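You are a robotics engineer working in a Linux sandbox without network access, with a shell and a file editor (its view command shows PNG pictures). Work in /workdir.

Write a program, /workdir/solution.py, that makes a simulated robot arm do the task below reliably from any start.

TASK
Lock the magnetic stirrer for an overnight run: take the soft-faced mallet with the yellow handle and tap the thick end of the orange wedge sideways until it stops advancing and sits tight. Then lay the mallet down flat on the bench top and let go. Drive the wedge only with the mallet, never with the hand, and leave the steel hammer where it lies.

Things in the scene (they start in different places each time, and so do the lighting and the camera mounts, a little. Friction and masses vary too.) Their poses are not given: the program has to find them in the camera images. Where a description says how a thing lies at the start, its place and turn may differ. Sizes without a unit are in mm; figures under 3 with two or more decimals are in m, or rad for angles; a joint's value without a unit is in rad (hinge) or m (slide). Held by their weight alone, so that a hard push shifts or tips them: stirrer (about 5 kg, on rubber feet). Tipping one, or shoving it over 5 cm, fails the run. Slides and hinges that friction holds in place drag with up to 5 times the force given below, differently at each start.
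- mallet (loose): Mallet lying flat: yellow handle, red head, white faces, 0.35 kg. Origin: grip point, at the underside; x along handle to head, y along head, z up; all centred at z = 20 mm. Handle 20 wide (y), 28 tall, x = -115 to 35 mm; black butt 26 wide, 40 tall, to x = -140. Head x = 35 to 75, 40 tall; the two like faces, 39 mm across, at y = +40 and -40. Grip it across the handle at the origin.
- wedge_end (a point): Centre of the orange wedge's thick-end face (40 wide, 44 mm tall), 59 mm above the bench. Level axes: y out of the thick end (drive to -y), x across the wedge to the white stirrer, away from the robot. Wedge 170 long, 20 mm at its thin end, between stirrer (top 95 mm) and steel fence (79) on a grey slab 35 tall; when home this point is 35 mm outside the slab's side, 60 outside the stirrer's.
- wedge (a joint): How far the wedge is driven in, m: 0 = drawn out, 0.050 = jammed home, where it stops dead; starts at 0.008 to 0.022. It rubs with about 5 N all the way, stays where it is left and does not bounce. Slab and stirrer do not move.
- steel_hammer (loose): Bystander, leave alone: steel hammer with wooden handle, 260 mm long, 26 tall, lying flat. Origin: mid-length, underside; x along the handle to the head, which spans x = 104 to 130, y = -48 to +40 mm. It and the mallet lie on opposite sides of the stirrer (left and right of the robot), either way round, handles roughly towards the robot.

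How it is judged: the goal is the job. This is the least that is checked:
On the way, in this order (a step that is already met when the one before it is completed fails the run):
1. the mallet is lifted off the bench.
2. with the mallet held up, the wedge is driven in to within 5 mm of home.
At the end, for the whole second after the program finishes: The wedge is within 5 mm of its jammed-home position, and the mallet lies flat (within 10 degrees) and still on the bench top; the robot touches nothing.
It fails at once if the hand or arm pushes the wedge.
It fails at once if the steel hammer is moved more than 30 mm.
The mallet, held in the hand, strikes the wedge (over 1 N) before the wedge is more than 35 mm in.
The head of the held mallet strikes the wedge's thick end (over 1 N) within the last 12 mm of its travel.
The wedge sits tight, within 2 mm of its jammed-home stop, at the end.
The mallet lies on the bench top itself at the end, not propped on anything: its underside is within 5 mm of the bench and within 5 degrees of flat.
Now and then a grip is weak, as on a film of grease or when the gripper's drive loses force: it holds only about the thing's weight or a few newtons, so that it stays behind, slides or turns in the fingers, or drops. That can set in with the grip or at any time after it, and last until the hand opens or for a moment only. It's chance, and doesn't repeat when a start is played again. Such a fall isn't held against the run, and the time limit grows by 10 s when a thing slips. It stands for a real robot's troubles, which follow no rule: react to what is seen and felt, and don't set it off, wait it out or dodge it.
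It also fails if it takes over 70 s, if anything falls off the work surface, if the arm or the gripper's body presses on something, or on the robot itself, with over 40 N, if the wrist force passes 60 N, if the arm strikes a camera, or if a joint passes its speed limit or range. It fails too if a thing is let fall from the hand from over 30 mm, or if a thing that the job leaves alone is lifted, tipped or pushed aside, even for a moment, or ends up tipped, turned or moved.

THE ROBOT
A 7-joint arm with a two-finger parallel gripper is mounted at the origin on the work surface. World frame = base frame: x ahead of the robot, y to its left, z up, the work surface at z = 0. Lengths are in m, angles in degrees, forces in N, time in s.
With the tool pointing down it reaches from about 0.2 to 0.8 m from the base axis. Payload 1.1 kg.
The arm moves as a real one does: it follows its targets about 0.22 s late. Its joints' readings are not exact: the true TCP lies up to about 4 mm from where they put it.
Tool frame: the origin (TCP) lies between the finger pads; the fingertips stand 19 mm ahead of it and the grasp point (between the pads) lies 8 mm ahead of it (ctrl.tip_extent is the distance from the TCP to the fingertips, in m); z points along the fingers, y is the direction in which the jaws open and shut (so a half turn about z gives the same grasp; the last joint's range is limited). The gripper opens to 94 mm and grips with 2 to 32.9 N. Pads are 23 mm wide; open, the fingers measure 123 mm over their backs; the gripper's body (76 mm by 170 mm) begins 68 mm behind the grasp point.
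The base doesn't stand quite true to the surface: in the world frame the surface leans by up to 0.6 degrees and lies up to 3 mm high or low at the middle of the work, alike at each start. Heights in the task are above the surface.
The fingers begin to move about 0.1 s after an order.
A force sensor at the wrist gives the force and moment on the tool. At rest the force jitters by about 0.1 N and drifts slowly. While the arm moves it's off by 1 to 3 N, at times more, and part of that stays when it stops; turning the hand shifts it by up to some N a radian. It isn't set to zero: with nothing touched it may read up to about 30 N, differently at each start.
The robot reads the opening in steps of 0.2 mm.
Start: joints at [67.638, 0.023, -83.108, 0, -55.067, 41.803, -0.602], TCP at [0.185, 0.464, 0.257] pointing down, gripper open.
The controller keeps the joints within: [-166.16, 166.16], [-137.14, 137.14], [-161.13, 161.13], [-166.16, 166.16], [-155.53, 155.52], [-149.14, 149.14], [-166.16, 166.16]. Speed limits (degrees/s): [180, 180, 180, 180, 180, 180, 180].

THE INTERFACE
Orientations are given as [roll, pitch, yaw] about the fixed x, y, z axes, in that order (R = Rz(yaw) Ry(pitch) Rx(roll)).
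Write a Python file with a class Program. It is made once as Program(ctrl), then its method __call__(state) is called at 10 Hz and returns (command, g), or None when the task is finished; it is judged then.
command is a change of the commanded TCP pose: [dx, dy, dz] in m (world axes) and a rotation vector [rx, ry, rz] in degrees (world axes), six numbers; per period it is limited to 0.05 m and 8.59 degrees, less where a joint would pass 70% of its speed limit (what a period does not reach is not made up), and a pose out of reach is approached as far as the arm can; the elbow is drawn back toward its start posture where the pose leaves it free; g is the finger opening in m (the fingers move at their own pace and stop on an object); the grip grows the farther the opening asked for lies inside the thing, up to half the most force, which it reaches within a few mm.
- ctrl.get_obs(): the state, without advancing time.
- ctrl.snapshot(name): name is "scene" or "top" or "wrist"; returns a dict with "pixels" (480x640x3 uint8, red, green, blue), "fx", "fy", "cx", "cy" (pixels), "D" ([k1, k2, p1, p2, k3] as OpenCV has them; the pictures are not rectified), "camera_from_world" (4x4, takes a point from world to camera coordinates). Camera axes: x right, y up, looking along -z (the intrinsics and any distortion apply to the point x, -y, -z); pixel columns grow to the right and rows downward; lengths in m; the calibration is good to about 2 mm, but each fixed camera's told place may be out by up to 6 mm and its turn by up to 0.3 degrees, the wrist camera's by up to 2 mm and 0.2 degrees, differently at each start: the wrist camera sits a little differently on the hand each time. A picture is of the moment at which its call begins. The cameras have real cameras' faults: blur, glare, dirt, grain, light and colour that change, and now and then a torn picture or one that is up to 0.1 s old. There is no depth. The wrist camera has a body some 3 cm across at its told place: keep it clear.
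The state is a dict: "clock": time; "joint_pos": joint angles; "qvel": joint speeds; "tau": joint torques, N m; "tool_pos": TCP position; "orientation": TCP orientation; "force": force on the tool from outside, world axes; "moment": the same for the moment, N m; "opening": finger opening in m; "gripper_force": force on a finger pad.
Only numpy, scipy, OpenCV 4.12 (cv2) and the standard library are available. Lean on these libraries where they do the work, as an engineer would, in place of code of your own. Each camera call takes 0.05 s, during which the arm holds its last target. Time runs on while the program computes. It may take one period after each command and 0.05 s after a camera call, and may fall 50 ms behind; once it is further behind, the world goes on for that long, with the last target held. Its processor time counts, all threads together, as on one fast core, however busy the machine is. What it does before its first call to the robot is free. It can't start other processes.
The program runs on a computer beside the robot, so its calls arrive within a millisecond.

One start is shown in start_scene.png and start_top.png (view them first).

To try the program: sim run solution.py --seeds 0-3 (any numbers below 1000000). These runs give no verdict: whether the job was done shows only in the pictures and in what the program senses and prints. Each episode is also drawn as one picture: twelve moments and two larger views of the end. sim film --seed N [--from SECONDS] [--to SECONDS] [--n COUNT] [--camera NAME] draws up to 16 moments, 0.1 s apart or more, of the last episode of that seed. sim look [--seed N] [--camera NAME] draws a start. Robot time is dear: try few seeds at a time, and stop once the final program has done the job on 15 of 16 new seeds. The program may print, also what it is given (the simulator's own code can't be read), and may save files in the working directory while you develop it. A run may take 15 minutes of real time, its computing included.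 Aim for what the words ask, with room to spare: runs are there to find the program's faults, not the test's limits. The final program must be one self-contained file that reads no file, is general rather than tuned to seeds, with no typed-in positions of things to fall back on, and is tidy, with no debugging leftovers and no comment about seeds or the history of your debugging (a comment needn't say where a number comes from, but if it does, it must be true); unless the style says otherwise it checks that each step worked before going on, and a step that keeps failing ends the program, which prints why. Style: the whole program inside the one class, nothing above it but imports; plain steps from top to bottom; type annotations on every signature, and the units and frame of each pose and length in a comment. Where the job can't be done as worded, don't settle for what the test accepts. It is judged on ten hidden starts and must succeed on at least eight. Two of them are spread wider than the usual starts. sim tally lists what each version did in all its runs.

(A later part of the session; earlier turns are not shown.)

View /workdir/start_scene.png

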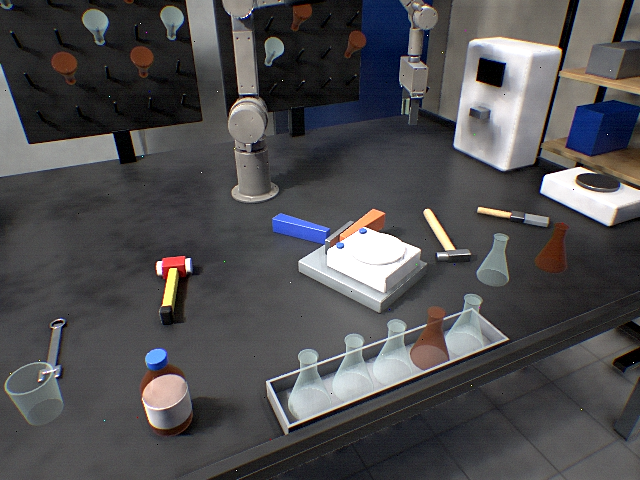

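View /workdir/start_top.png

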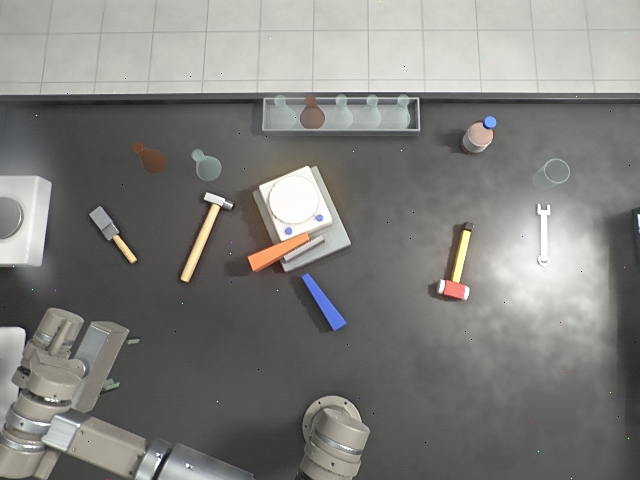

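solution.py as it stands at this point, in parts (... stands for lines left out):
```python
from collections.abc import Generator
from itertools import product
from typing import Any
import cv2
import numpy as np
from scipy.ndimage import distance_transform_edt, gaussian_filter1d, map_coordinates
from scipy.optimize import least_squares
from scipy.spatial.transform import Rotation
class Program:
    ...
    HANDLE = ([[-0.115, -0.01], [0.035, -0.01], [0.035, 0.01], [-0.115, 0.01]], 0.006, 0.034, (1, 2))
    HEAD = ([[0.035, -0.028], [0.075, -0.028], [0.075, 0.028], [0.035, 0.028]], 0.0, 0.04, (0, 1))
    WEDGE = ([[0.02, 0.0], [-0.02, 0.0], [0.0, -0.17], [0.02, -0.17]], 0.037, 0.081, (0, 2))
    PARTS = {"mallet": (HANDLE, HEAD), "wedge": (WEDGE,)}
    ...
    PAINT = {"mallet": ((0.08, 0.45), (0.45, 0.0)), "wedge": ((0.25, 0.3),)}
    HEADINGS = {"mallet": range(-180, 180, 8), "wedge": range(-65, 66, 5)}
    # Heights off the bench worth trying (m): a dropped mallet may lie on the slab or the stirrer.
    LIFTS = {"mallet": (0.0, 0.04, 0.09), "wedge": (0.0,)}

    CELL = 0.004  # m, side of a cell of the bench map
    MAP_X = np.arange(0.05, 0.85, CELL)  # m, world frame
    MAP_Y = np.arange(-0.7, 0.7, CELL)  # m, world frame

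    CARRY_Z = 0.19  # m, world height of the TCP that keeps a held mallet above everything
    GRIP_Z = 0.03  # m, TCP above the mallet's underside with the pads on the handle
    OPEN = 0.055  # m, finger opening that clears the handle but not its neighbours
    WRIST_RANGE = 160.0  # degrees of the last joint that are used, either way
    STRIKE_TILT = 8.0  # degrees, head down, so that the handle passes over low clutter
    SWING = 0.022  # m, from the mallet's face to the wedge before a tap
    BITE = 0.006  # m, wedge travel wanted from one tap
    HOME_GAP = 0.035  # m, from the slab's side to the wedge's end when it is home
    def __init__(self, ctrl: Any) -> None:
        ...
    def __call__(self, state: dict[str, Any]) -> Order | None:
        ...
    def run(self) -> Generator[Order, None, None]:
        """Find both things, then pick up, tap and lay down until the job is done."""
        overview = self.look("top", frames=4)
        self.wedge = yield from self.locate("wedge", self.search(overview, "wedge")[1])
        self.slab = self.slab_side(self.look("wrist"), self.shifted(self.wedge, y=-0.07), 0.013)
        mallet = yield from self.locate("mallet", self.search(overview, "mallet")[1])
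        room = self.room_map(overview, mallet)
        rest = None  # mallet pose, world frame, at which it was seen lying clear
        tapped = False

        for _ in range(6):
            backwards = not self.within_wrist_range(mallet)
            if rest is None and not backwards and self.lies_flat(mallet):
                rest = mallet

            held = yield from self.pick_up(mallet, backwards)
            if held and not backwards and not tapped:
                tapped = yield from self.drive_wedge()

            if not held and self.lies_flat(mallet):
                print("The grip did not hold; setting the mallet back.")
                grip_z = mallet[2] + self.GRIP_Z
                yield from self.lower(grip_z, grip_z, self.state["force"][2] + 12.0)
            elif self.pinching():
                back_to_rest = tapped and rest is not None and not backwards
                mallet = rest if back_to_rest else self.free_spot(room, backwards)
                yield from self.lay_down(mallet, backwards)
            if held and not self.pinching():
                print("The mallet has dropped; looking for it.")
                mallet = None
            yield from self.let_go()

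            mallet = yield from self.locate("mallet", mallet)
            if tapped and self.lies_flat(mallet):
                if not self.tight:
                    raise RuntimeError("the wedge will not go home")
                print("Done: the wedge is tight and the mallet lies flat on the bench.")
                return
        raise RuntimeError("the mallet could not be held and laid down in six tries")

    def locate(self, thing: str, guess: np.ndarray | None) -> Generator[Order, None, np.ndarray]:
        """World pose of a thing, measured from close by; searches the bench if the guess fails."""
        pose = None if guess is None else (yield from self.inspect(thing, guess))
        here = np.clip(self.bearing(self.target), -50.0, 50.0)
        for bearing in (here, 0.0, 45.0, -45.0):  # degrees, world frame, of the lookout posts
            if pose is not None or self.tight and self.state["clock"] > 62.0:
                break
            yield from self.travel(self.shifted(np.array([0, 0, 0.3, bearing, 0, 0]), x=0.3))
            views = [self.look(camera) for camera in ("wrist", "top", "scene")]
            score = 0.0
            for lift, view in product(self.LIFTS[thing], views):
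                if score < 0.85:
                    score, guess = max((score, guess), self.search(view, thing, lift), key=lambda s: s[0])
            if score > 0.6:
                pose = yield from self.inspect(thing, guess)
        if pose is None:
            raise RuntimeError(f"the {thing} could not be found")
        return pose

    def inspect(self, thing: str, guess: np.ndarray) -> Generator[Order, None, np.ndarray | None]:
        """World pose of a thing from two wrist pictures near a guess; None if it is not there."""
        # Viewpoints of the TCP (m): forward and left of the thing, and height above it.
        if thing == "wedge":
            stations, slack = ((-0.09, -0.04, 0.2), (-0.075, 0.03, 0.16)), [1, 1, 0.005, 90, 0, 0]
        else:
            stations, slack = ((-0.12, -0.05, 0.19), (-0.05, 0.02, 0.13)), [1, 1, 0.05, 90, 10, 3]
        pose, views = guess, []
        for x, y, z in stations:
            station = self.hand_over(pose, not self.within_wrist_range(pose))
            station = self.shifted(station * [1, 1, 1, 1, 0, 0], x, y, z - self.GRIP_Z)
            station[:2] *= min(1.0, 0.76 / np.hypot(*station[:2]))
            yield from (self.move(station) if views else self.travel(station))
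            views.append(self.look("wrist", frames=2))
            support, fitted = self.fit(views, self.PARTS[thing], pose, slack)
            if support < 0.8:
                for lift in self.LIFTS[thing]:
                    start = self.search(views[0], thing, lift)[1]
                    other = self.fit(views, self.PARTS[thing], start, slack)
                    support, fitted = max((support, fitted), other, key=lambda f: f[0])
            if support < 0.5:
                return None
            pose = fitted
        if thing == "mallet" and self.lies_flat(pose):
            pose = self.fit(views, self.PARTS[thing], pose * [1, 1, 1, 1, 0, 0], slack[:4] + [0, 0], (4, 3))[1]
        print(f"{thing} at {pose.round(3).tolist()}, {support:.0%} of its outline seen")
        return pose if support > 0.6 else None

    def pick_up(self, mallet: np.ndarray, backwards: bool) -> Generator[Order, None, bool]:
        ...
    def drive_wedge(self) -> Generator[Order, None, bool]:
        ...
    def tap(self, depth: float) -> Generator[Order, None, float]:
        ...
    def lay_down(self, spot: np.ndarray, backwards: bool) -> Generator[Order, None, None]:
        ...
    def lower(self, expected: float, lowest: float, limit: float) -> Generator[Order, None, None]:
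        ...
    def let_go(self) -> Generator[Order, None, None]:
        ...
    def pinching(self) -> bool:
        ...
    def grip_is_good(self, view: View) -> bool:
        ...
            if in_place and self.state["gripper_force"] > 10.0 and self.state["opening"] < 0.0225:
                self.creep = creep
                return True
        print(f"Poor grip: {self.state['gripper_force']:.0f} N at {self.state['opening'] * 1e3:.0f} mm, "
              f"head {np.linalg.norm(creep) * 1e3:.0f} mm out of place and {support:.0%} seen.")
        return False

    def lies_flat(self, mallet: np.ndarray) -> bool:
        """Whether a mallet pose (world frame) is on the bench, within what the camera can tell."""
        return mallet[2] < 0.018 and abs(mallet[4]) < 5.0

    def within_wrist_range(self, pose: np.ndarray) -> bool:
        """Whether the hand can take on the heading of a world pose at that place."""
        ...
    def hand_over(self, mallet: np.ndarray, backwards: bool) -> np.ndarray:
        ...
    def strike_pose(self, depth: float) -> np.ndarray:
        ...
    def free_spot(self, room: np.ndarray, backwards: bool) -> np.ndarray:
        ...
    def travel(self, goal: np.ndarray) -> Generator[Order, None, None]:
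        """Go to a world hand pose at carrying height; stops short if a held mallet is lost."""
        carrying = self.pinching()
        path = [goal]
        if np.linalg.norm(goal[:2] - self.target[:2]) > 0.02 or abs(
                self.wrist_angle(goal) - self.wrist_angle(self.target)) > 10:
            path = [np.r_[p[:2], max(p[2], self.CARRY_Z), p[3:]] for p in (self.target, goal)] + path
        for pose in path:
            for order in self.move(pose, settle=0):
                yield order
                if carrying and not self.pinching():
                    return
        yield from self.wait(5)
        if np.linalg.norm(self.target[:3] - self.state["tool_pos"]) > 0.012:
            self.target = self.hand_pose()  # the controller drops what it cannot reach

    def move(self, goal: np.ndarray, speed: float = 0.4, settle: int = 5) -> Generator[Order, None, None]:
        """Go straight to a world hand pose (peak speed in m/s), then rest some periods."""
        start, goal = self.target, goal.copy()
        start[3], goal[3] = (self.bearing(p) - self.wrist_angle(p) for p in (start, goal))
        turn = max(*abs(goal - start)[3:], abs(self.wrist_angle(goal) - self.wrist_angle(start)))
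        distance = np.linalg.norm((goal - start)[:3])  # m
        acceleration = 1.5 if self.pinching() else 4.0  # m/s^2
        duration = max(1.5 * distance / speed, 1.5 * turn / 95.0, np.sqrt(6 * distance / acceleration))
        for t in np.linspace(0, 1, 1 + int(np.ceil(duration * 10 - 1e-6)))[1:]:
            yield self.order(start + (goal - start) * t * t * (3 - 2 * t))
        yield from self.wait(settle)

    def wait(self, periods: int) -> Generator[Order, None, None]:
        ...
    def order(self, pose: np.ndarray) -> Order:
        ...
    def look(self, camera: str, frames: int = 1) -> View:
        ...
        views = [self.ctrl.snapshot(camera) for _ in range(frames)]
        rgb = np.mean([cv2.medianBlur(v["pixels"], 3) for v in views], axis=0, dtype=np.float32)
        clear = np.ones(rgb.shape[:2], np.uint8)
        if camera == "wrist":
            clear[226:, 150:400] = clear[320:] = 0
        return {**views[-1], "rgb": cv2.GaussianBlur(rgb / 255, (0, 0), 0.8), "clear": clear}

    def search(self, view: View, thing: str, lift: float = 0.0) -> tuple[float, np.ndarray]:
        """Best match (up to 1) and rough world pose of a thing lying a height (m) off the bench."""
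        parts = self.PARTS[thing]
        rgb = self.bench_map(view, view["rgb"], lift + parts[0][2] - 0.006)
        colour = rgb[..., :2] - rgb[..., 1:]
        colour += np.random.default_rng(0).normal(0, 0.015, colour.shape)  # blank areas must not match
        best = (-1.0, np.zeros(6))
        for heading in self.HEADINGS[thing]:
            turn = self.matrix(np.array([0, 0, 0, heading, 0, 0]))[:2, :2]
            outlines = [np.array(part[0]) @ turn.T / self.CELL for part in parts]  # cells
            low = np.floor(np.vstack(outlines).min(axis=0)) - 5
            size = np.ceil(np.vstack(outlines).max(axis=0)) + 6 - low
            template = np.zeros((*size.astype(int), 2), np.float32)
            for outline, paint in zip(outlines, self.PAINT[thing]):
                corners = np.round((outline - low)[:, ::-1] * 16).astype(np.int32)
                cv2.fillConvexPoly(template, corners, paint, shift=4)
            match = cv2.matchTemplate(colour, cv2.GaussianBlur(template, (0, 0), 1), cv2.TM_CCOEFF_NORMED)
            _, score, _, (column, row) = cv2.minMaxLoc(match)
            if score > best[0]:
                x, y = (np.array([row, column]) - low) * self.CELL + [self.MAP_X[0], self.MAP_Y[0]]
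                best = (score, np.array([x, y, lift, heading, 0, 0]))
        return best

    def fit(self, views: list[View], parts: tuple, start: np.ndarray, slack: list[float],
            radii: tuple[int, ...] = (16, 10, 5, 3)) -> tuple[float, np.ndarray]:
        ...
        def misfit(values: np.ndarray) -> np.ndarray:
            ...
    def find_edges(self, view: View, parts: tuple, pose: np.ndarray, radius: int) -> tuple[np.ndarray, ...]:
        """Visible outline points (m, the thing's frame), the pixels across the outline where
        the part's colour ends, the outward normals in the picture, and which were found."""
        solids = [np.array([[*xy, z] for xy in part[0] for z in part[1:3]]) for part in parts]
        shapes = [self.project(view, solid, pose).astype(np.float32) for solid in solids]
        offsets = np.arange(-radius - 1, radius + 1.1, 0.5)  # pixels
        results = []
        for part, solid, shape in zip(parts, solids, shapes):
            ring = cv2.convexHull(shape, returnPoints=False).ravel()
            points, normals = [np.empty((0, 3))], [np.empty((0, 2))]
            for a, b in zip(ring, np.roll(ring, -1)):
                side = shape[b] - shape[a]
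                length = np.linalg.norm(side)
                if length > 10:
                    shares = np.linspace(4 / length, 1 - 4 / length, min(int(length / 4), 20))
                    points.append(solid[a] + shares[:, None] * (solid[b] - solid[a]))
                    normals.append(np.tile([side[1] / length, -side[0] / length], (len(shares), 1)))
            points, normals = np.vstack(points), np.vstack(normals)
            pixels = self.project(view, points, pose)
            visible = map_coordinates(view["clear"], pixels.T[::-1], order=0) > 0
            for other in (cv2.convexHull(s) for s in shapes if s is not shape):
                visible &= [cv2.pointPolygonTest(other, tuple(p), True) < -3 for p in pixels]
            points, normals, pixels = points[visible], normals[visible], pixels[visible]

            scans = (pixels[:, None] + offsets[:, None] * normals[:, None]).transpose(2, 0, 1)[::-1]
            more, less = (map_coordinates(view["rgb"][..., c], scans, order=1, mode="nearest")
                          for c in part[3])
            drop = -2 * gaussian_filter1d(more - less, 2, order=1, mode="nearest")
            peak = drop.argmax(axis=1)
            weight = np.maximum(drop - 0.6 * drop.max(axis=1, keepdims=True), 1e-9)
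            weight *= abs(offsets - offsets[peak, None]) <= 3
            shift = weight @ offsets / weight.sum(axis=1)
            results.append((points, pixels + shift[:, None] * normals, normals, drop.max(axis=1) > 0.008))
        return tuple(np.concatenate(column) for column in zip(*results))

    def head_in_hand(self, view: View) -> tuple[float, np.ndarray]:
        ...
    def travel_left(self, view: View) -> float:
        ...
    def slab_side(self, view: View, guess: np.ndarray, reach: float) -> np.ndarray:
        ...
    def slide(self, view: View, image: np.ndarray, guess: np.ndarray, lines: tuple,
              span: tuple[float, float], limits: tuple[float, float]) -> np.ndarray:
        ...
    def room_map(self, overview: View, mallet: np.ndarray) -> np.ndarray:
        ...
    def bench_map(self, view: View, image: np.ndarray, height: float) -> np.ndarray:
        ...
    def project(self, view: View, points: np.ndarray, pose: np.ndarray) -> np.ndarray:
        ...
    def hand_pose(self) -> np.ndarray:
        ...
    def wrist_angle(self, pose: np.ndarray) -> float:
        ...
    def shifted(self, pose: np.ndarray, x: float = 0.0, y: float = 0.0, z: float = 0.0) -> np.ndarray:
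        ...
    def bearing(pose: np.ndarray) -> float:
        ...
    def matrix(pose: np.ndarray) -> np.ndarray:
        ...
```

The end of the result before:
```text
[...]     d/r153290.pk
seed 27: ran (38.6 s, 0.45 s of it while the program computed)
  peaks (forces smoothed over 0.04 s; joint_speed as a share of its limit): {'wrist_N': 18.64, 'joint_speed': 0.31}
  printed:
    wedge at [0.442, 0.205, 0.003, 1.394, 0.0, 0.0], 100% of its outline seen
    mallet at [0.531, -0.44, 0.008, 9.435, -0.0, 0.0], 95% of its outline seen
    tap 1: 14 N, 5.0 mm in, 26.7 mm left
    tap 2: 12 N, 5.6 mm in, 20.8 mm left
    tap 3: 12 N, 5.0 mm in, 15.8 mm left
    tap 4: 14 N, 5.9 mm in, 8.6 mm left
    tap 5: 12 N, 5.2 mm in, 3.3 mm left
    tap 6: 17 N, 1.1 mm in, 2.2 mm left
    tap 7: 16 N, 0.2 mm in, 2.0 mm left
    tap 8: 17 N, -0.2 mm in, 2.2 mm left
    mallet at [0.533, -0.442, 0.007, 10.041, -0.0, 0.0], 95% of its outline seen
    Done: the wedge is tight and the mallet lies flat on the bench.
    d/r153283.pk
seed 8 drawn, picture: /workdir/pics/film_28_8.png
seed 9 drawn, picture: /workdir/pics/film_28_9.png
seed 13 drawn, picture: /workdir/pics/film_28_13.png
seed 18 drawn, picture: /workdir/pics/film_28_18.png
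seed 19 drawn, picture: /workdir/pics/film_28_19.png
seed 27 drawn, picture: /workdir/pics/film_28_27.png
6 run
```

```bash
cd /workdir; python3 - <<'E'
s=open('solution.py').read()
s=s.replace("turn / 95.0","turn / 80.0").replace("CARRY_Z = 0.19 ","CARRY_Z = 0.2 ").replace("(-0.12, -0.05, 0.19)","(-0.12, -0.05, 0.2)")
s=s.replace('''self.locate("wedge", self.search(overview, "wedge")[1])''','''self.locate("wedge", self.sighting([overview], "wedge"))''')
s=s.replace('''self.locate("mallet", self.search(overview, "mallet")[1])''','''self.locate("mallet", self.sighting([overview], "mallet"))''')
a=s.index('''            views = [self.look(camera) for camera in'''); b=s.index("        if pose is None:\n            raise")
s=s[:a]+'''            guess = self.sighting([self.look(camera) for camera in ("wrist", "top", "scene")], thing)
            if guess is not None:
                pose = yield from self.inspect(thing, guess)
'''+s[b:]
s=s.replace('''    def search(self''','''    def sighting(self, views: list[View], thing: str) -> np.ndarray | None:
        """Rough world pose of a thing from the view that shows it best; None if none does."""
        score, pose = 0.65, None
        for lift, view in product(self.LIFTS[thing], views):
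            if score < 0.8:
                score, pose = max((score, pose), self.search(view, thing, lift), key=lambda s: s[0])
        return pose

    def search(self''')
s=s.replace("station[:2] *= min(1.0, 0.76 / np.hypot(*station[:2]))","radius = np.hypot(*station[:2])  # m, from the base axis\n            station[:2] *= np.clip(radius, 0.25, 0.76) / radius")
s=s.replace('''            if support < 0.5:
                return None
''','''            if support < 0.55 or thing == "mallet" and not self.head_is_red(views[0], fitted):
                return None
''').replace("        return pose if support > 0.6 else None","        return pose")
s=s.replace('''    def lies_flat(''','''    def head_is_red(self, view: View, mallet: np.ndarray) -> bool:
        """Whether a mallet pose (world frame) has a red head, as a wooden handle has not."""
        top = np.array(list(product((0.04, 0.055, 0.07), (-0.02, 0.02), (0.04,))))  # m, mallet frame
        pixels = self.project(view, top, mallet).T[::-1]
        return np.median(map_coordinates(view["rgb"][..., 0] - view["rgb"][..., 1], pixels, order=1)) > 0.06

    def lies_flat(''')
s=s.replace("visible &= [cv2.pointPolygonTest(other, tuple(p), True) < -3 for p in pixels]","visible &= np.array([cv2.pointPolygonTest(other, tuple(p), True) for p in pixels]) < -3")
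s=s.replace('''        if np.linalg.norm(self.target[:3] - self.state["tool_pos"]) > 0.012:
''','''        error = self.target - self.hand_pose()
        if np.linalg.norm(error[:3]) > 0.012 or abs((error[3] + 180) % 360 - 180) > 2.0:
''')
open('solution.py','w').write(s)
E
cat > t6.py <<'E'
import pickle,glob,numpy as np,cv2
from solution import Program
from scipy.ndimage import map_coordinates
np.set_printoptions(precision=3,suppress=True)
class C:
    def get_obs(s): return s.v['st']
    def snapshot(s,n): return s.v
m,w,V=pickle.load(open('d/e1.pk','rb')); c=C(); c.v=V[1]; P=Program(c); v=P.look('wrist')
for p in ([2,2,0,0,0,0],[0.1,0,0,0,0,0],[.4,.1,.5,0,0,0]): print(P.fit([v],P.PARTS['mallet'],np.array(p,float),[1,1,.05,90,10,3]))
v['rgb'][:,250:]=v['rgb'][20,20]
for t,sl in (('mallet',[1,1,.05,90,10,3]),('wedge',[1,1,.005,90,0,0])):
    s,g=P.search(v,t); f=P.fit([v],P.PARTS[t],g,sl); print(t,s,g,f,P.head_is_red(v,f[1]))
# redness margin on real sightings, and free spots
for f in sorted(glob.glob('d/r1529*.pk')+glob.glob('d/r146*.pk')+glob.glob('d/r15328*')):
    V=pickle.load(open(f,'rb')); c.v=V[0]; P=Program(c); ov=P.look('top'); g=P.sighting([ov],'mallet'); gw=P.sighting([ov],'wedge')
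    c.v=V[-2]; v=P.look('wrist'); q=P.sighting([v],'mallet'); q=P.fit([v],P.PARTS['mallet'],q,[1,1,.05,90,10,3])
    top=np.array([[x,y,.04] for x in(.04,.055,.07) for y in(-.02,.02)])
    P.wedge=V[-1]['wedge'];P.slab=V[-1]['slab']; room=P.room_map(ov,g); P.target=P.strike_pose(-.02); sp=P.free_spot(room,False)
    print(f,gw is not None,round(q[0],2),np.median(map_coordinates(v['rgb'][...,0]-v['rgb'][...,1],P.project(v,top,q[1]).T[::-1],order=1)).round(2),sp,(room>.05).mean().round(2))
E
python3 t6.py; cat solution.py
```

```text
(0.0, array([2., 2., 0., 0., 0., 0.]))
(0.0, array([0.1, 0. , 0. , 0. , 0. , 0. ]))
(0.0, array([0.4, 0.1, 0.5, 0. , 0. , 0. ]))
mallet 0.5822058320045471 [  0.426   0.408   0.    172.      0.      0.   ] (np.float64(0.5555555555555556), array([  0.414,   0.435,  -0.008, 181.766,  -9.396, -25.34 ])) False
wedge 0.6324228048324585 [ 0.386  0.384  0.    65.     0.     0.   ] (np.float64(0.4444444444444444), array([ 0.382,  0.335,  0.016, 81.21 ,  0.   ,  0.   ])) True
d/r146015.pk True 0.98 0.36 [0.44  0.28  0.006 2.471 0.    0.   ] 0.34
d/r146086.pk True 0.99 0.36 [0.36  0.28  0.004 7.875 0.    0.   ] 0.32
d/r146087.pk False 0.96 0.39 [  0.42    0.18    0.005 -21.801   0.      0.   ] 0.28
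d/r146150.pk True 0.97 0.35 [0.36  0.22  0.005 1.43  0.    0.   ] 0.32
d/r152926.pk True 0.94 0.21 [  0.4     0.2     0.006 -18.435   0.      0.   ] 0.26
d/r152929.pk True 0.97 0.49 [ 0.34   0.22   0.003 17.905  0.     0.   ] 0.32
d/r152943.pk True 0.98 0.24 [ 0.5    0.16   0.007 62.745  0.     0.   ] 0.29
d/r152944.pk True 0.99 0.48 [ 0.52   0.2    0.007 -8.962  0.     0.   ] 0.32
d/r153283.pk True 0.93 0.53 [0.32  0.26  0.003 9.094 0.    0.   ] 0.31
from collections.abc import Generator
from itertools import product
from typing import Any

import cv2
import numpy as np
from scipy.ndimage import distance_transform_edt, gaussian_filter1d, map_coordinates
from scipy.optimize import least_squares
from scipy.spatial.transform import Rotation


class Program:
    """Taps the orange wedge home with the mallet, then lays the mallet down.

    Lengths are in m, angles in degrees, forces in N, times in s.
    A pose is [x, y, z, heading, tilt, roll] with R = Rz(heading) Ry(tilt) Rx(roll),
    in the world frame unless a comment says otherwise.
    Mallet frame: as in the task. Wedge frame: the task's wedge_end axes, with the origin
    on the bench under wedge_end. Hand frame: origin at the TCP, z up the fingers,
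    x towards the wrist camera, so that a held mallet's axes are the hand's.
    """

    Order = tuple[np.ndarray, float]  # pose change (m, degrees, world axes), opening (m)
    View = dict[str, Any]  # a snapshot with the images derived from it

    # Coloured convex parts, each in its thing's frame (m):
    # (outline in x and y, bottom z, top z, the two of R, G, B whose difference marks it).
    HANDLE = ([[-0.115, -0.01], [0.035, -0.01], [0.035, 0.01], [-0.115, 0.01]], 0.006, 0.034, (1, 2))
    HEAD = ([[0.035, -0.028], [0.075, -0.028], [0.075, 0.028], [0.035, 0.028]], 0.0, 0.04, (0, 1))
    WEDGE = ([[0.02, 0.0], [-0.02, 0.0], [0.0, -0.17], [0.02, -0.17]], 0.037, 0.081, (0, 2))
    PARTS = {"mallet": (HANDLE, HEAD), "wedge": (WEDGE,)}
    # Rough (R - G, G - B) of the same parts, and the headings worth trying (degrees).
    PAINT = {"mallet": ((0.08, 0.45), (0.45, 0.0)), "wedge": ((0.25, 0.3),)}
    HEADINGS = {"mallet": range(-180, 180, 8), "wedge": range(-65, 66, 5)}
    # Heights off the bench worth trying (m): a dropped mallet may lie on the slab or the stirrer.
    LIFTS = {"mallet": (0.0, 0.04, 0.09), "wedge": (0.0,)}

    CELL = 0.004  # m, side of a cell of the bench map
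    MAP_X = np.arange(0.05, 0.85, CELL)  # m, world frame
    MAP_Y = np.arange(-0.7, 0.7, CELL)  # m, world frame

    CARRY_Z = 0.2  # m, world height of the TCP that keeps a held mallet above everything
    GRIP_Z = 0.03  # m, TCP above the mallet's underside with the pads on the handle
    OPEN = 0.055  # m, finger opening that clears the handle but not its neighbours
    WRIST_RANGE = 160.0  # degrees of the last joint that are used, either way
    STRIKE_TILT = 8.0  # degrees, head down, so that the handle passes over low clutter
    SWING = 0.022  # m, from the mallet's face to the wedge before a tap
    BITE = 0.006  # m, wedge travel wanted from one tap
    HOME_GAP = 0.035  # m, from the slab's side to the wedge's end when it is home

    def __init__(self, ctrl: Any) -> None:
        cv2.setNumThreads(1)
        self.ctrl = ctrl
        self.state = ctrl.get_obs()
        self.target = self.hand_pose()  # commanded hand pose, world frame
        self.opening = self.OPEN  # m, commanded
        self.wedge = np.zeros(6)  # wedge pose, world frame, once located
        self.slab = np.zeros(6)  # pose of the wedge frame slid to the slab's side, world frame
        self.head = np.zeros(6)  # mallet pose that the head showed when gripped, hand frame
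        self.creep = np.zeros(3)  # m, hand frame, how far the head has moved since
        self.camera_from_hand = np.eye(4)  # wrist camera, measured at each grasp
        self.give = 0.007  # m of a tap's depth that only bends the arm and the grip
        self.drag: list[float] = []  # N, felt in the taps that moved the wedge
        self.tight = False
        self.steps = self.run()

    def __call__(self, state: dict[str, Any]) -> Order | None:
        self.state = state
        try:
            return next(self.steps, None)
        except RuntimeError as reason:
            print(f"Stopped: {reason}")
            return None

    # ------------------------------------------------------------------ the job

    def run(self) -> Generator[Order, None, None]:
        """Find both things, then pick up, tap and lay down until the job is done."""
        overview = self.look("top", frames=4)
        self.wedge = yield from self.locate("wedge", self.sighting([overview], "wedge"))
        self.slab = self.slab_side(self.look("wrist"), self.shifted(self.wedge, y=-0.07), 0.013)
        mallet = yield from self.locate("mallet", self.sighting([overview], "mallet"))
        room = self.room_map(overview, mallet)
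        rest = None  # mallet pose, world frame, at which it was seen lying clear
        tapped = False

        for _ in range(6):
            backwards = not self.within_wrist_range(mallet)
            if rest is None and not backwards and self.lies_flat(mallet):
                rest = mallet

            held = yield from self.pick_up(mallet, backwards)
            if held and not backwards and not tapped:
                tapped = yield from self.drive_wedge()

            if not held and self.lies_flat(mallet):
                print("The grip did not hold; setting the mallet back.")
                grip_z = mallet[2] + self.GRIP_Z
                yield from self.lower(grip_z, grip_z, self.state["force"][2] + 12.0)
            elif self.pinching():
                back_to_rest = tapped and rest is not None and not backwards
                mallet = rest if back_to_rest else self.free_spot(room, backwards)
                yield from self.lay_down(mallet, backwards)
            if held and not self.pinching():
                print("The mallet has dropped; looking for it.")
                mallet = None
            yield from self.let_go()

            mallet = yield from self.locate("mallet", mallet)
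            if tapped and self.lies_flat(mallet):
                if not self.tight:
                    raise RuntimeError("the wedge will not go home")
                print("Done: the wedge is tight and the mallet lies flat on the bench.")
                return
        raise RuntimeError("the mallet could not be held and laid down in six tries")

    def locate(self, thing: str, guess: np.ndarray | None) -> Generator[Order, None, np.ndarray]:
        """World pose of a thing, measured from close by; searches the bench if the guess fails."""
        pose = None if guess is None else (yield from self.inspect(thing, guess))
        here = np.clip(self.bearing(self.target), -50.0, 50.0)
        for bearing in (here, 0.0, 45.0, -45.0):  # degrees, world frame, of the lookout posts
            if pose is not None or self.tight and self.state["clock"] > 62.0:
                break
            yield from self.travel(self.shifted(np.array([0, 0, 0.3, bearing, 0, 0]), x=0.3))
            guess = self.sighting([self.look(camera) for camera in ("wrist", "top", "scene")], thing)
            if guess is not None:
                pose = yield from self.inspect(thing, guess)
        if pose is None:
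            raise RuntimeError(f"the {thing} could not be found")
        return pose

    def inspect(self, thing: str, guess: np.ndarray) -> Generator[Order, None, np.ndarray | None]:
        """World pose of a thing from two wrist pictures near a guess; None if it is not there."""
        # Viewpoints of the TCP (m): forward and left of the thing, and height above it.
        if thing == "wedge":
            stations, slack = ((-0.09, -0.04, 0.2), (-0.075, 0.03, 0.16)), [1, 1, 0.005, 90, 0, 0]
        else:
            stations, slack = ((-0.12, -0.05, 0.2), (-0.05, 0.02, 0.13)), [1, 1, 0.05, 90, 10, 3]
        pose, views = guess, []
        for x, y, z in stations:
            station = self.hand_over(pose, not self.within_wrist_range(pose))
            station = self.shifted(station * [1, 1, 1, 1, 0, 0], x, y, z - self.GRIP_Z)
            radius = np.hypot(*station[:2])  # m, from the base axis
            station[:2] *= np.clip(radius, 0.25, 0.76) / radius
            yield from (self.move(station) if views else self.travel(station))
            views.append(self.look("wrist", frames=2))
            support, fitted = self.fit(views, self.PARTS[thing], pose, slack)
            if support < 0.8:
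                for lift in self.LIFTS[thing]:
                    start = self.search(views[0], thing, lift)[1]
                    other = self.fit(views, self.PARTS[thing], start, slack)
                    support, fitted = max((support, fitted), other, key=lambda f: f[0])
            if support < 0.55 or thing == "mallet" and not self.head_is_red(views[0], fitted):
                return None
            pose = fitted
        if thing == "mallet" and self.lies_flat(pose):
            pose = self.fit(views, self.PARTS[thing], pose * [1, 1, 1, 1, 0, 0], slack[:4] + [0, 0], (4, 3))[1]
        print(f"{thing} at {pose.round(3).tolist()}, {support:.0%} of its outline seen")
        return pose

    def pick_up(self, mallet: np.ndarray, backwards: bool) -> Generator[Order, None, bool]:
        """Grip the handle at the origin of the mallet (world pose) and lift; True if it holds."""
        grip = self.hand_over(mallet, backwards)
        yield from self.move(self.shifted(grip, z=0.06), settle=2)
        yield from self.move(grip, speed=0.12)
        self.opening = 0.0
        yield from self.wait(6)
        if not self.pinching():
            return False

        view = self.look("wrist")
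        self.camera_from_hand = view["camera_from_world"] @ self.matrix(self.hand_pose())
        self.head = np.array([0, 0, -self.GRIP_Z, 0, 0, 0])
        if not backwards:
            self.head = self.head_in_hand(view)[1]
        yield from self.move(grip + [0, 0, 0.025, 0, 0, 0], speed=0.08, settle=4)
        return self.pinching() if backwards else self.grip_is_good(self.look("wrist"))

    def drive_wedge(self) -> Generator[Order, None, bool]:
        """Tap until the wedge stops advancing; False if the mallet needs a fresh grip first."""
        yield from self.travel(self.strike_pose(-self.SWING) + [0, 0, 0.11, 0, 0, 0])
        if not self.grip_is_good(self.look("wrist")):
            return False
        yield from self.move(self.strike_pose(-self.SWING), speed=0.25)
        view = self.look("wrist", frames=2)
        if not self.grip_is_good(view):
            return False

        left = self.travel_left(view)  # m, from home
        first_slab, stalls = self.slab, 0
        for tap in range(1, 26):
            bite = np.clip(left + 0.001, 0.0025, self.BITE)  # m
            force = yield from self.tap(self.give + bite)
            view = self.look("wrist", frames=2)
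            if not self.grip_is_good(view):
                return False

            # To count, a move must show both in the world and against the slab.
            was_at, was_left = self.wedge, left
            left = self.travel_left(view)
            advance = min(np.linalg.norm(self.wedge[:2] - was_at[:2]), was_left - left)  # m
            print(f"tap {tap}: {force:.0f} N, {advance * 1e3:.1f} mm in, {left * 1e3:.1f} mm left")
            if advance > 0.001 and left > 0.004:
                self.drag.append(force)

            # A blow proves the stop if it is harder than those that moved the wedge,
            # or if the whole stirrer gives way instead.
            shoved = np.linalg.norm(self.slab[:2] - first_slab[:2])  # m
            hard = force > np.median(self.drag or [5.0]) + 2.0 or shoved > 0.008
            stalls = stalls + hard if advance < 0.0005 else 0
            self.tight = stalls >= 2 and left < 0.007
            if self.tight or stalls > 5 or shoved > 0.02:
                break
            if left > 0.004 or not hard:
                self.give = np.clip(self.give + 0.4 * np.clip(bite - advance, -0.004, 0.004), 0, 0.014)
        return True

    def tap(self, depth: float) -> Generator[Order, None, float]:
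        """Swing to a depth (m) past the wedge's end and back; returns the peak force felt (N)."""
        outward = self.matrix(self.wedge)[:3, 1]
        unloaded, peak = self.state["force"], 0.0
        back = self.BITE / 2 - self.SWING
        for reach in (-self.SWING / 2, depth, depth, depth, depth, -self.SWING / 2, *[back] * 5):
            yield self.order(self.strike_pose(reach))
            peak = max(peak, (self.state["force"] - unloaded) @ outward)
            if peak > 35.0 or not self.pinching():
                yield from self.move(self.strike_pose(-self.SWING))
                break
        return peak

    def lay_down(self, spot: np.ndarray, backwards: bool) -> Generator[Order, None, None]:
        """Carry the mallet to a spot (world pose) and lower it by feel until it lies there."""
        down = self.hand_over(spot, backwards)
        yield from self.travel(down + [0, 0, 0.085, 0, 0, 0])
        if not self.pinching():
            return
        run_up = self.shifted(spot, x=0.06) - spot  # m, world frame, towards the head
        unloaded = self.state["force"][2]
        if backwards or not self.grip_is_good(self.look("wrist")):
            yield from self.move(self.target + run_up, settle=2)
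            yield from self.lower(down[2] + 0.052, down[2] + 0.052, unloaded + 4.0)
        else:
            yield from self.lower(down[2], down[2] - 0.015, unloaded + 9.0)

        # A mallet that hangs head down would be left standing: draw it flat in an arc.
        start = self.target
        if start[2] > down[2] + 0.015:
            fall = np.array([0, 0, start[2] - down[2] - 0.008, 0, 0, 0])  # m
            for angle in np.linspace(0, np.pi / 2, 15)[1:]:
                yield self.order(start - run_up * np.sin(angle) - fall * (1 - np.cos(angle)))
                if self.state["force"][2] > unloaded + 15.0:
                    break
            yield from self.wait(2)
            yield from self.lower(down[2], down[2] - 0.015, unloaded + 9.0)

    def lower(self, expected: float, lowest: float, limit: float) -> Generator[Order, None, None]:
< truncated lines 271-361 >
...  self.wrist_angle(goal) - self.wrist_angle(self.target)) > 10:
            path = [np.r_[p[:2], max(p[2], self.CARRY_Z), p[3:]] for p in (self.target, goal)] + path
        for pose in path:
            for order in self.move(pose, settle=0):
                yield order
                if carrying and not self.pinching():
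                    return
        yield from self.wait(5)
        error = self.target - self.hand_pose()
        if np.linalg.norm(error[:3]) > 0.012 or abs((error[3] + 180) % 360 - 180) > 2.0:
            self.target = self.hand_pose()  # the controller drops what it cannot reach

    def move(self, goal: np.ndarray, speed: float = 0.4, settle: int = 5) -> Generator[Order, None, None]:
        """Go straight to a world hand pose (peak speed in m/s), then rest some periods."""
        start, goal = self.target, goal.copy()
        start[3], goal[3] = (self.bearing(p) - self.wrist_angle(p) for p in (start, goal))
        turn = max(*abs(goal - start)[3:], abs(self.wrist_angle(goal) - self.wrist_angle(start)))
        distance = np.linalg.norm((goal - start)[:3])  # m
        acceleration = 1.5 if self.pinching() else 4.0  # m/s^2
        duration = max(1.5 * distance / speed, 1.5 * turn / 80.0, np.sqrt(6 * distance / acceleration))
        for t in np.linspace(0, 1, 1 + int(np.ceil(duration * 10 - 1e-6)))[1:]:
            yield self.order(start + (goal - start) * t * t * (3 - 2 * t))
        yield from self.wait(settle)

    def wait(self, periods: int) -> Generator[Order, None, None]:
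        """Hold the commanded pose."""
        for _ in range(periods):
            yield self.order(self.target)

    def order(self, pose: np.ndarray) -> Order:
        """The command that takes the target to a world hand pose."""
        if np.linalg.norm(self.target[:3] - self.state["tool_pos"]) > 0.2:
            raise RuntimeError("the arm does not follow its target")
        turn = self.matrix(pose)[:3, :3] @ self.matrix(self.target)[:3, :3].T
        change = np.r_[pose[:3] - self.target[:3], Rotation.from_matrix(turn).as_rotvec(degrees=True)]
        self.target = pose.copy()
        return change, self.opening

    # ------------------------------------------------------------------ vision

    def look(self, camera: str, frames: int = 1) -> View:
        """A denoised picture: "rgb" from 0 to 1, and "clear" where the hand is not in the way."""
        views = [self.ctrl.snapshot(camera) for _ in range(frames)]
        rgb = np.mean([cv2.medianBlur(v["pixels"], 3) for v in views], axis=0, dtype=np.float32)
        clear = np.ones(rgb.shape[:2], np.uint8)
        if camera == "wrist":
            clear[226:, 150:400] = clear[320:] = 0
        return {**views[-1], "rgb": cv2.GaussianBlur(rgb / 255, (0, 0), 0.8), "clear": clear}

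    def sighting(self, views: list[View], thing: str) -> np.ndarray | None:
        """Rough world pose of a thing from the view that shows it best; None if none does."""
        score, pose = 0.65, None
        for lift, view in product(self.LIFTS[thing], views):
            if score < 0.8:
                score, pose = max((score, pose), self.search(view, thing, lift), key=lambda s: s[0])
        return pose

    def search(self, view: View, thing: str, lift: float = 0.0) -> tuple[float, np.ndarray]:
        """Best match (up to 1) and rough world pose of a thing lying a height (m) off the bench."""
        parts = self.PARTS[thing]
        rgb = self.bench_map(view, view["rgb"], lift + parts[0][2] - 0.006)
        colour = rgb[..., :2] - rgb[..., 1:]
        colour += np.random.default_rng(0).normal(0, 0.015, colour.shape)  # blank areas must not match
        best = (-1.0, np.zeros(6))
        for heading in self.HEADINGS[thing]:
            turn = self.matrix(np.array([0, 0, 0, heading, 0, 0]))[:2, :2]
            outlines = [np.array(part[0]) @ turn.T / self.CELL for part in parts]  # cells
            low = np.floor(np.vstack(outlines).min(axis=0)) - 5
            size = np.ceil(np.vstack(outlines).max(axis=0)) + 6 - low
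            template = np.zeros((*size.astype(int), 2), np.float32)
            for outline, paint in zip(outlines, self.PAINT[thing]):
                corners = np.round((outline - low)[:, ::-1] * 16).astype(np.int32)
                cv2.fillConvexPoly(template, corners, paint, shift=4)
            match = cv2.matchTemplate(colour, cv2.GaussianBlur(template, (0, 0), 1), cv2.TM_CCOEFF_NORMED)
            _, score, _, (column, row) = cv2.minMaxLoc(match)
            if score > best[0]:
                x, y = (np.array([row, column]) - low) * self.CELL + [self.MAP_X[0], self.MAP_Y[0]]
                best = (score, np.array([x, y, lift, heading, 0, 0]))
        return best

    def fit(self, views: list[View], parts: tuple, start: np.ndarray, slack: list[float],
            radii: tuple[int, ...] = (16, 10, 5, 3)) -> tuple[float, np.ndarray]:
        """Pull the parts' outlines onto colour edges, searched within radii (pixels) in turn.

        The start pose, in the frame the views are calibrated in, is trusted to within slack
        (m, degrees; 0 holds that entry). Returns the share of the outline found and the pose.
        """
        slack = np.array(slack, float)
        free, unit = slack > 0, np.array([0.001, 0.001, 0.001, 1, 1, 1])
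        pose = start.astype(float)

        def misfit(values: np.ndarray) -> np.ndarray:
            """Gaps (pixels) between outline and edges, then the pull towards the start.
            The last value sets how much blur swells the outline, by one pixel at most."""
            pose[free] = values[:-1] * unit[free]
            gaps = [((self.project(view, points, pose) - edges) * normals).sum(axis=1)[found]
                    for view, (points, edges, normals, found) in zip(views, matches)]
            return np.r_[np.concatenate(gaps) + np.tanh(values[-1]), (pose - start)[free] / slack[free], values[-1]]

        for radius in radii:
            matches = [self.find_edges(view, parts, pose, radius) for view in views]
            if sum(found.sum() for *_, found in matches) < 10:
                return 0.0, start
            solution = least_squares(misfit, np.r_[pose[free] / unit[free], 0.0], loss="soft_l1",
                                     f_scale=0.5, max_nfev=12)
            gaps = misfit(solution.x)[:-len(solution.x)]
        return (abs(gaps) < 1.5).sum() / sum(len(found) for *_, found in matches), pose

    def find_edges(self, view: View, parts: tuple, pose: np.ndarray, radius: int) -> tuple[np.ndarray, ...]:
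        """Visible outline points (m, the thing's frame), the pixels across the outline where
        the part's colour ends, the outward normals in the picture, and which were found."""
        solids = [np.array([[*xy, z] for xy in part[0] for z in part[1:3]]) for part in parts]
        shapes = [self.project(view, solid, pose).astype(np.float32) for solid in solids]
        offsets = np.arange(-radius - 1, radius + 1.1, 0.5)  # pixels
        results = []
        for part, solid, shape in zip(parts, solids, shapes):
            ring = cv2.convexHull(shape, returnPoints=False).ravel()
            points, normals = [np.empty((0, 3))], [np.empty((0, 2))]
            for a, b in zip(ring, np.roll(ring, -1)):
                side = shape[b] - shape[a]
                length = np.linalg.norm(side)
                if length > 10:
                    shares = np.linspace(4 / length, 1 - 4 / length, min(int(length / 4), 20))
                    points.append(solid[a] + shares[:, None] * (solid[b] - solid[a]))
                    normals.append(np.tile([side[1] / length, -side[0] / length], (len(shares), 1)))
            points, normals = np.vstack(points), np.vstack(normals)
            pixels = self.project(view, points, pose)
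            visible = map_coordinates(view["clear"], pixels.T[::-1], order=0) > 0
            for other in (cv2.convexHull(s) for s in shapes if s is not shape):
                visible &= np.array([cv2.pointPolygonTest(other, tuple(p), True) for p in pixels]) < -3
            points, normals, pixels = points[visible], normals[visible], pixels[visible]

            scans = (pixels[:, None] + offsets[:, None] * normals[:, None]).transpose(2, 0, 1)[::-1]
            more, less = (map_coordinates(view["rgb"][..., c], scans, order=1, mode="nearest")
                          for c in part[3])
            drop = -2 * gaussian_filter1d(more - less, 2, order=1, mode="nearest")
            peak = drop.argmax(axis=1)
            weight = np.maximum(drop - 0.6 * drop.max(axis=1, keepdims=True), 1e-9)
            weight *= abs(offsets - offsets[peak, None]) <= 3
            shift = weight @ offsets / weight.sum(axis=1)
            results.append((points, pixels + shift[:, None] * normals, normals, drop.max(axis=1) > 0.008))
        return tuple(np.concatenate(column) for column in zip(*results))

    def head_in_hand(self, view: View) -> tuple[float, np.ndarray]:
        """Share of the held head's outline found, and the mallet pose (hand frame) it implies."""
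        view = {**view, "camera_from_world": self.camera_from_hand}
        return self.fit([view], (self.HEAD,), self.head, [0.05, 0, 0.05, 0, 0, 0], (20, 10, 4))

    def travel_left(self, view: View) -> float:
        """Follow the wedge and the slab in a wrist picture; returns the wedge's way to home (m)."""
        red, _, blue = cv2.split(view["rgb"])
        orange = (red - blue) / (red + blue + 0.05)  # much the same on lit and shaded faces
        lower_edge = ((0.0, 0.037),)
        self.wedge = self.slide(view, orange, self.wedge, lower_edge, (-0.012, 0.012), (-0.011, 0.004))
        self.slab = self.slab_side(view, self.slab, 0.004)
        return (self.wedge - self.slab)[:3] @ self.matrix(self.wedge)[:3, 1] - self.HOME_GAP

    def slab_side(self, view: View, guess: np.ndarray, reach: float) -> np.ndarray:
        """A wedge-frame world pose, slid by up to reach (m) so that y = 0 is the slab's side."""
        grey = np.log(view["rgb"].mean(axis=2) + 0.1)
        lines = ((0.0, 0.0), (0.0, 0.035), (-0.028, 0.035))  # slab's foot and rim, stirrer's rounded foot
        return self.slide(view, grey, guess, lines, (0.03, 0.065), (-reach, reach))

    def slide(self, view: View, image: np.ndarray, guess: np.ndarray, lines: tuple,
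              span: tuple[float, float], limits: tuple[float, float]) -> np.ndarray:
        """Slide a world pose along its y, within limits, until its lines lie on the image's edges.

        The lines are at (y, z) and run over a span of x, all in m in the frame of the pose.
        """
        shifts = np.arange(limits[0] - 0.003, limits[1] + 0.003, 0.0001)  # m, with 30 spare each end
        score = np.zeros(len(shifts))
        for y, z in lines:
            points = np.stack(np.meshgrid(np.linspace(*span, 25), y + shifts, [z], indexing="ij"), -1)
            pixels = self.project(view, points[:, :, 0], guess).transpose(2, 0, 1)[::-1]
            profile = map_coordinates(image, pixels, order=1, mode="nearest").mean(axis=0)
            rise = -gaussian_filter1d(profile, 7, order=1, mode="nearest")  # going towards -y
            score += np.sqrt(np.maximum(rise, -0.2 * rise))
        return self.shifted(guess, y=shifts[30:-30][gaussian_filter1d(score, 4)[30:-30].argmax()])

    def room_map(self, overview: View, mallet: np.ndarray) -> np.ndarray:
        """Distance (m) from each bench cell to anything but the mallet (world pose), or to glare."""
        rgb = self.bench_map(overview, overview["rgb"], 0.015)
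        bench = cv2.medianBlur((rgb * 255).astype(np.uint8), 21) / 255
        taken = (abs(cv2.GaussianBlur(rgb, (0, 0), 0.7) - bench).max(axis=2) > 0.1) | (bench.min(axis=2) > 0.93)
        cells = np.stack(np.meshgrid(self.MAP_X, self.MAP_Y, indexing="ij"), -1)  # m, world frame
        x, y = ((cells - mallet[:2]) @ self.matrix(mallet)[:2, :2]).transpose(2, 0, 1)  # m, mallet frame
        taken &= ~((abs(x + 0.03) < 0.125) & (abs(y) < np.where(x > 0.015, 0.06, 0.035)))
        x, y = ((cells - self.slab[:2]) @ self.matrix(self.slab)[:2, :2]).transpose(2, 0, 1)  # m, slab frame
        taken |= (abs(x - 0.08) < 0.16) & (abs(y + 0.095) < 0.125)  # the slab, and room for the hand
        distance = np.linalg.norm(cells, axis=2)
        taken |= (distance < 0.13) | (distance > 0.68)  # the robot's base; glassware is hard to see
        return distance_transform_edt(~taken) * self.CELL

    def bench_map(self, view: View, image: np.ndarray, height: float) -> np.ndarray:
        """An image resampled on the bench map's cells at a world height (m)."""
        cells = np.stack(np.meshgrid(self.MAP_X, self.MAP_Y, [height], indexing="ij"), -1)[:, :, 0]
        pixels = self.project(view, cells, np.zeros(6)).astype(np.float32)
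        return cv2.remap(image, pixels, None, cv2.INTER_LINEAR)

    # ------------------------------------------------------------------ geometry

    def project(self, view: View, points: np.ndarray, pose: np.ndarray) -> np.ndarray:
        """Pixels (column, row) of points given in the frame of a pose (m)."""
        transform = view["camera_from_world"] @ self.matrix(pose)
        seen = (points @ transform[:3, :3].T + transform[:3, 3]) * [1, -1, -1]
        seen[..., 2] = np.maximum(seen[..., 2], 0.01)
        if not np.any(view["D"]):
            return seen[..., :2] / seen[..., 2:] * [view["fx"], view["fy"]] + [view["cx"], view["cy"]]
        lens = np.array([[view["fx"], 0, view["cx"]], [0, view["fy"], view["cy"]], [0, 0, 1]])
        pixels = cv2.projectPoints(seen.reshape(-1, 3), np.zeros(3), np.zeros(3), lens, view["D"])[0]
        return pixels.reshape(*points.shape[:-1], 2)

    def hand_pose(self) -> np.ndarray:
        """The hand's measured world pose."""
        tool = Rotation.from_euler("xyz", self.state["orientation"], degrees=True)
        hand = tool * Rotation.from_euler("y", 180, degrees=True)
        return np.r_[self.state["tool_pos"], hand.as_euler("ZYX", degrees=True)]

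    def wrist_angle(self, pose: np.ndarray) -> float:
        """The last joint's angle (degrees) with the hand at a world pose."""
        return (self.bearing(pose) - pose[3] + 180) % 360 - 180

    def shifted(self, pose: np.ndarray, x: float = 0.0, y: float = 0.0, z: float = 0.0) -> np.ndarray:
        """A pose moved along its own axes (m)."""
        return np.r_[(self.matrix(pose) @ [x, y, z, 1])[:3], pose[3:]]

    @staticmethod
    def bearing(pose: np.ndarray) -> float:
        """Direction (degrees) of a world pose as seen from the robot's base."""
        return np.degrees(np.arctan2(pose[1], pose[0]))

    @staticmethod
    def matrix(pose: np.ndarray) -> np.ndarray:
        """The 4x4 transform (m) from a pose's own frame to the frame it is given in."""
        transform = np.eye(4)
        transform[:3, :3] = Rotation.from_euler("ZYX", pose[3:], degrees=True).as_matrix()
        transform[:3, 3] = pose[:3]
        return transform
```

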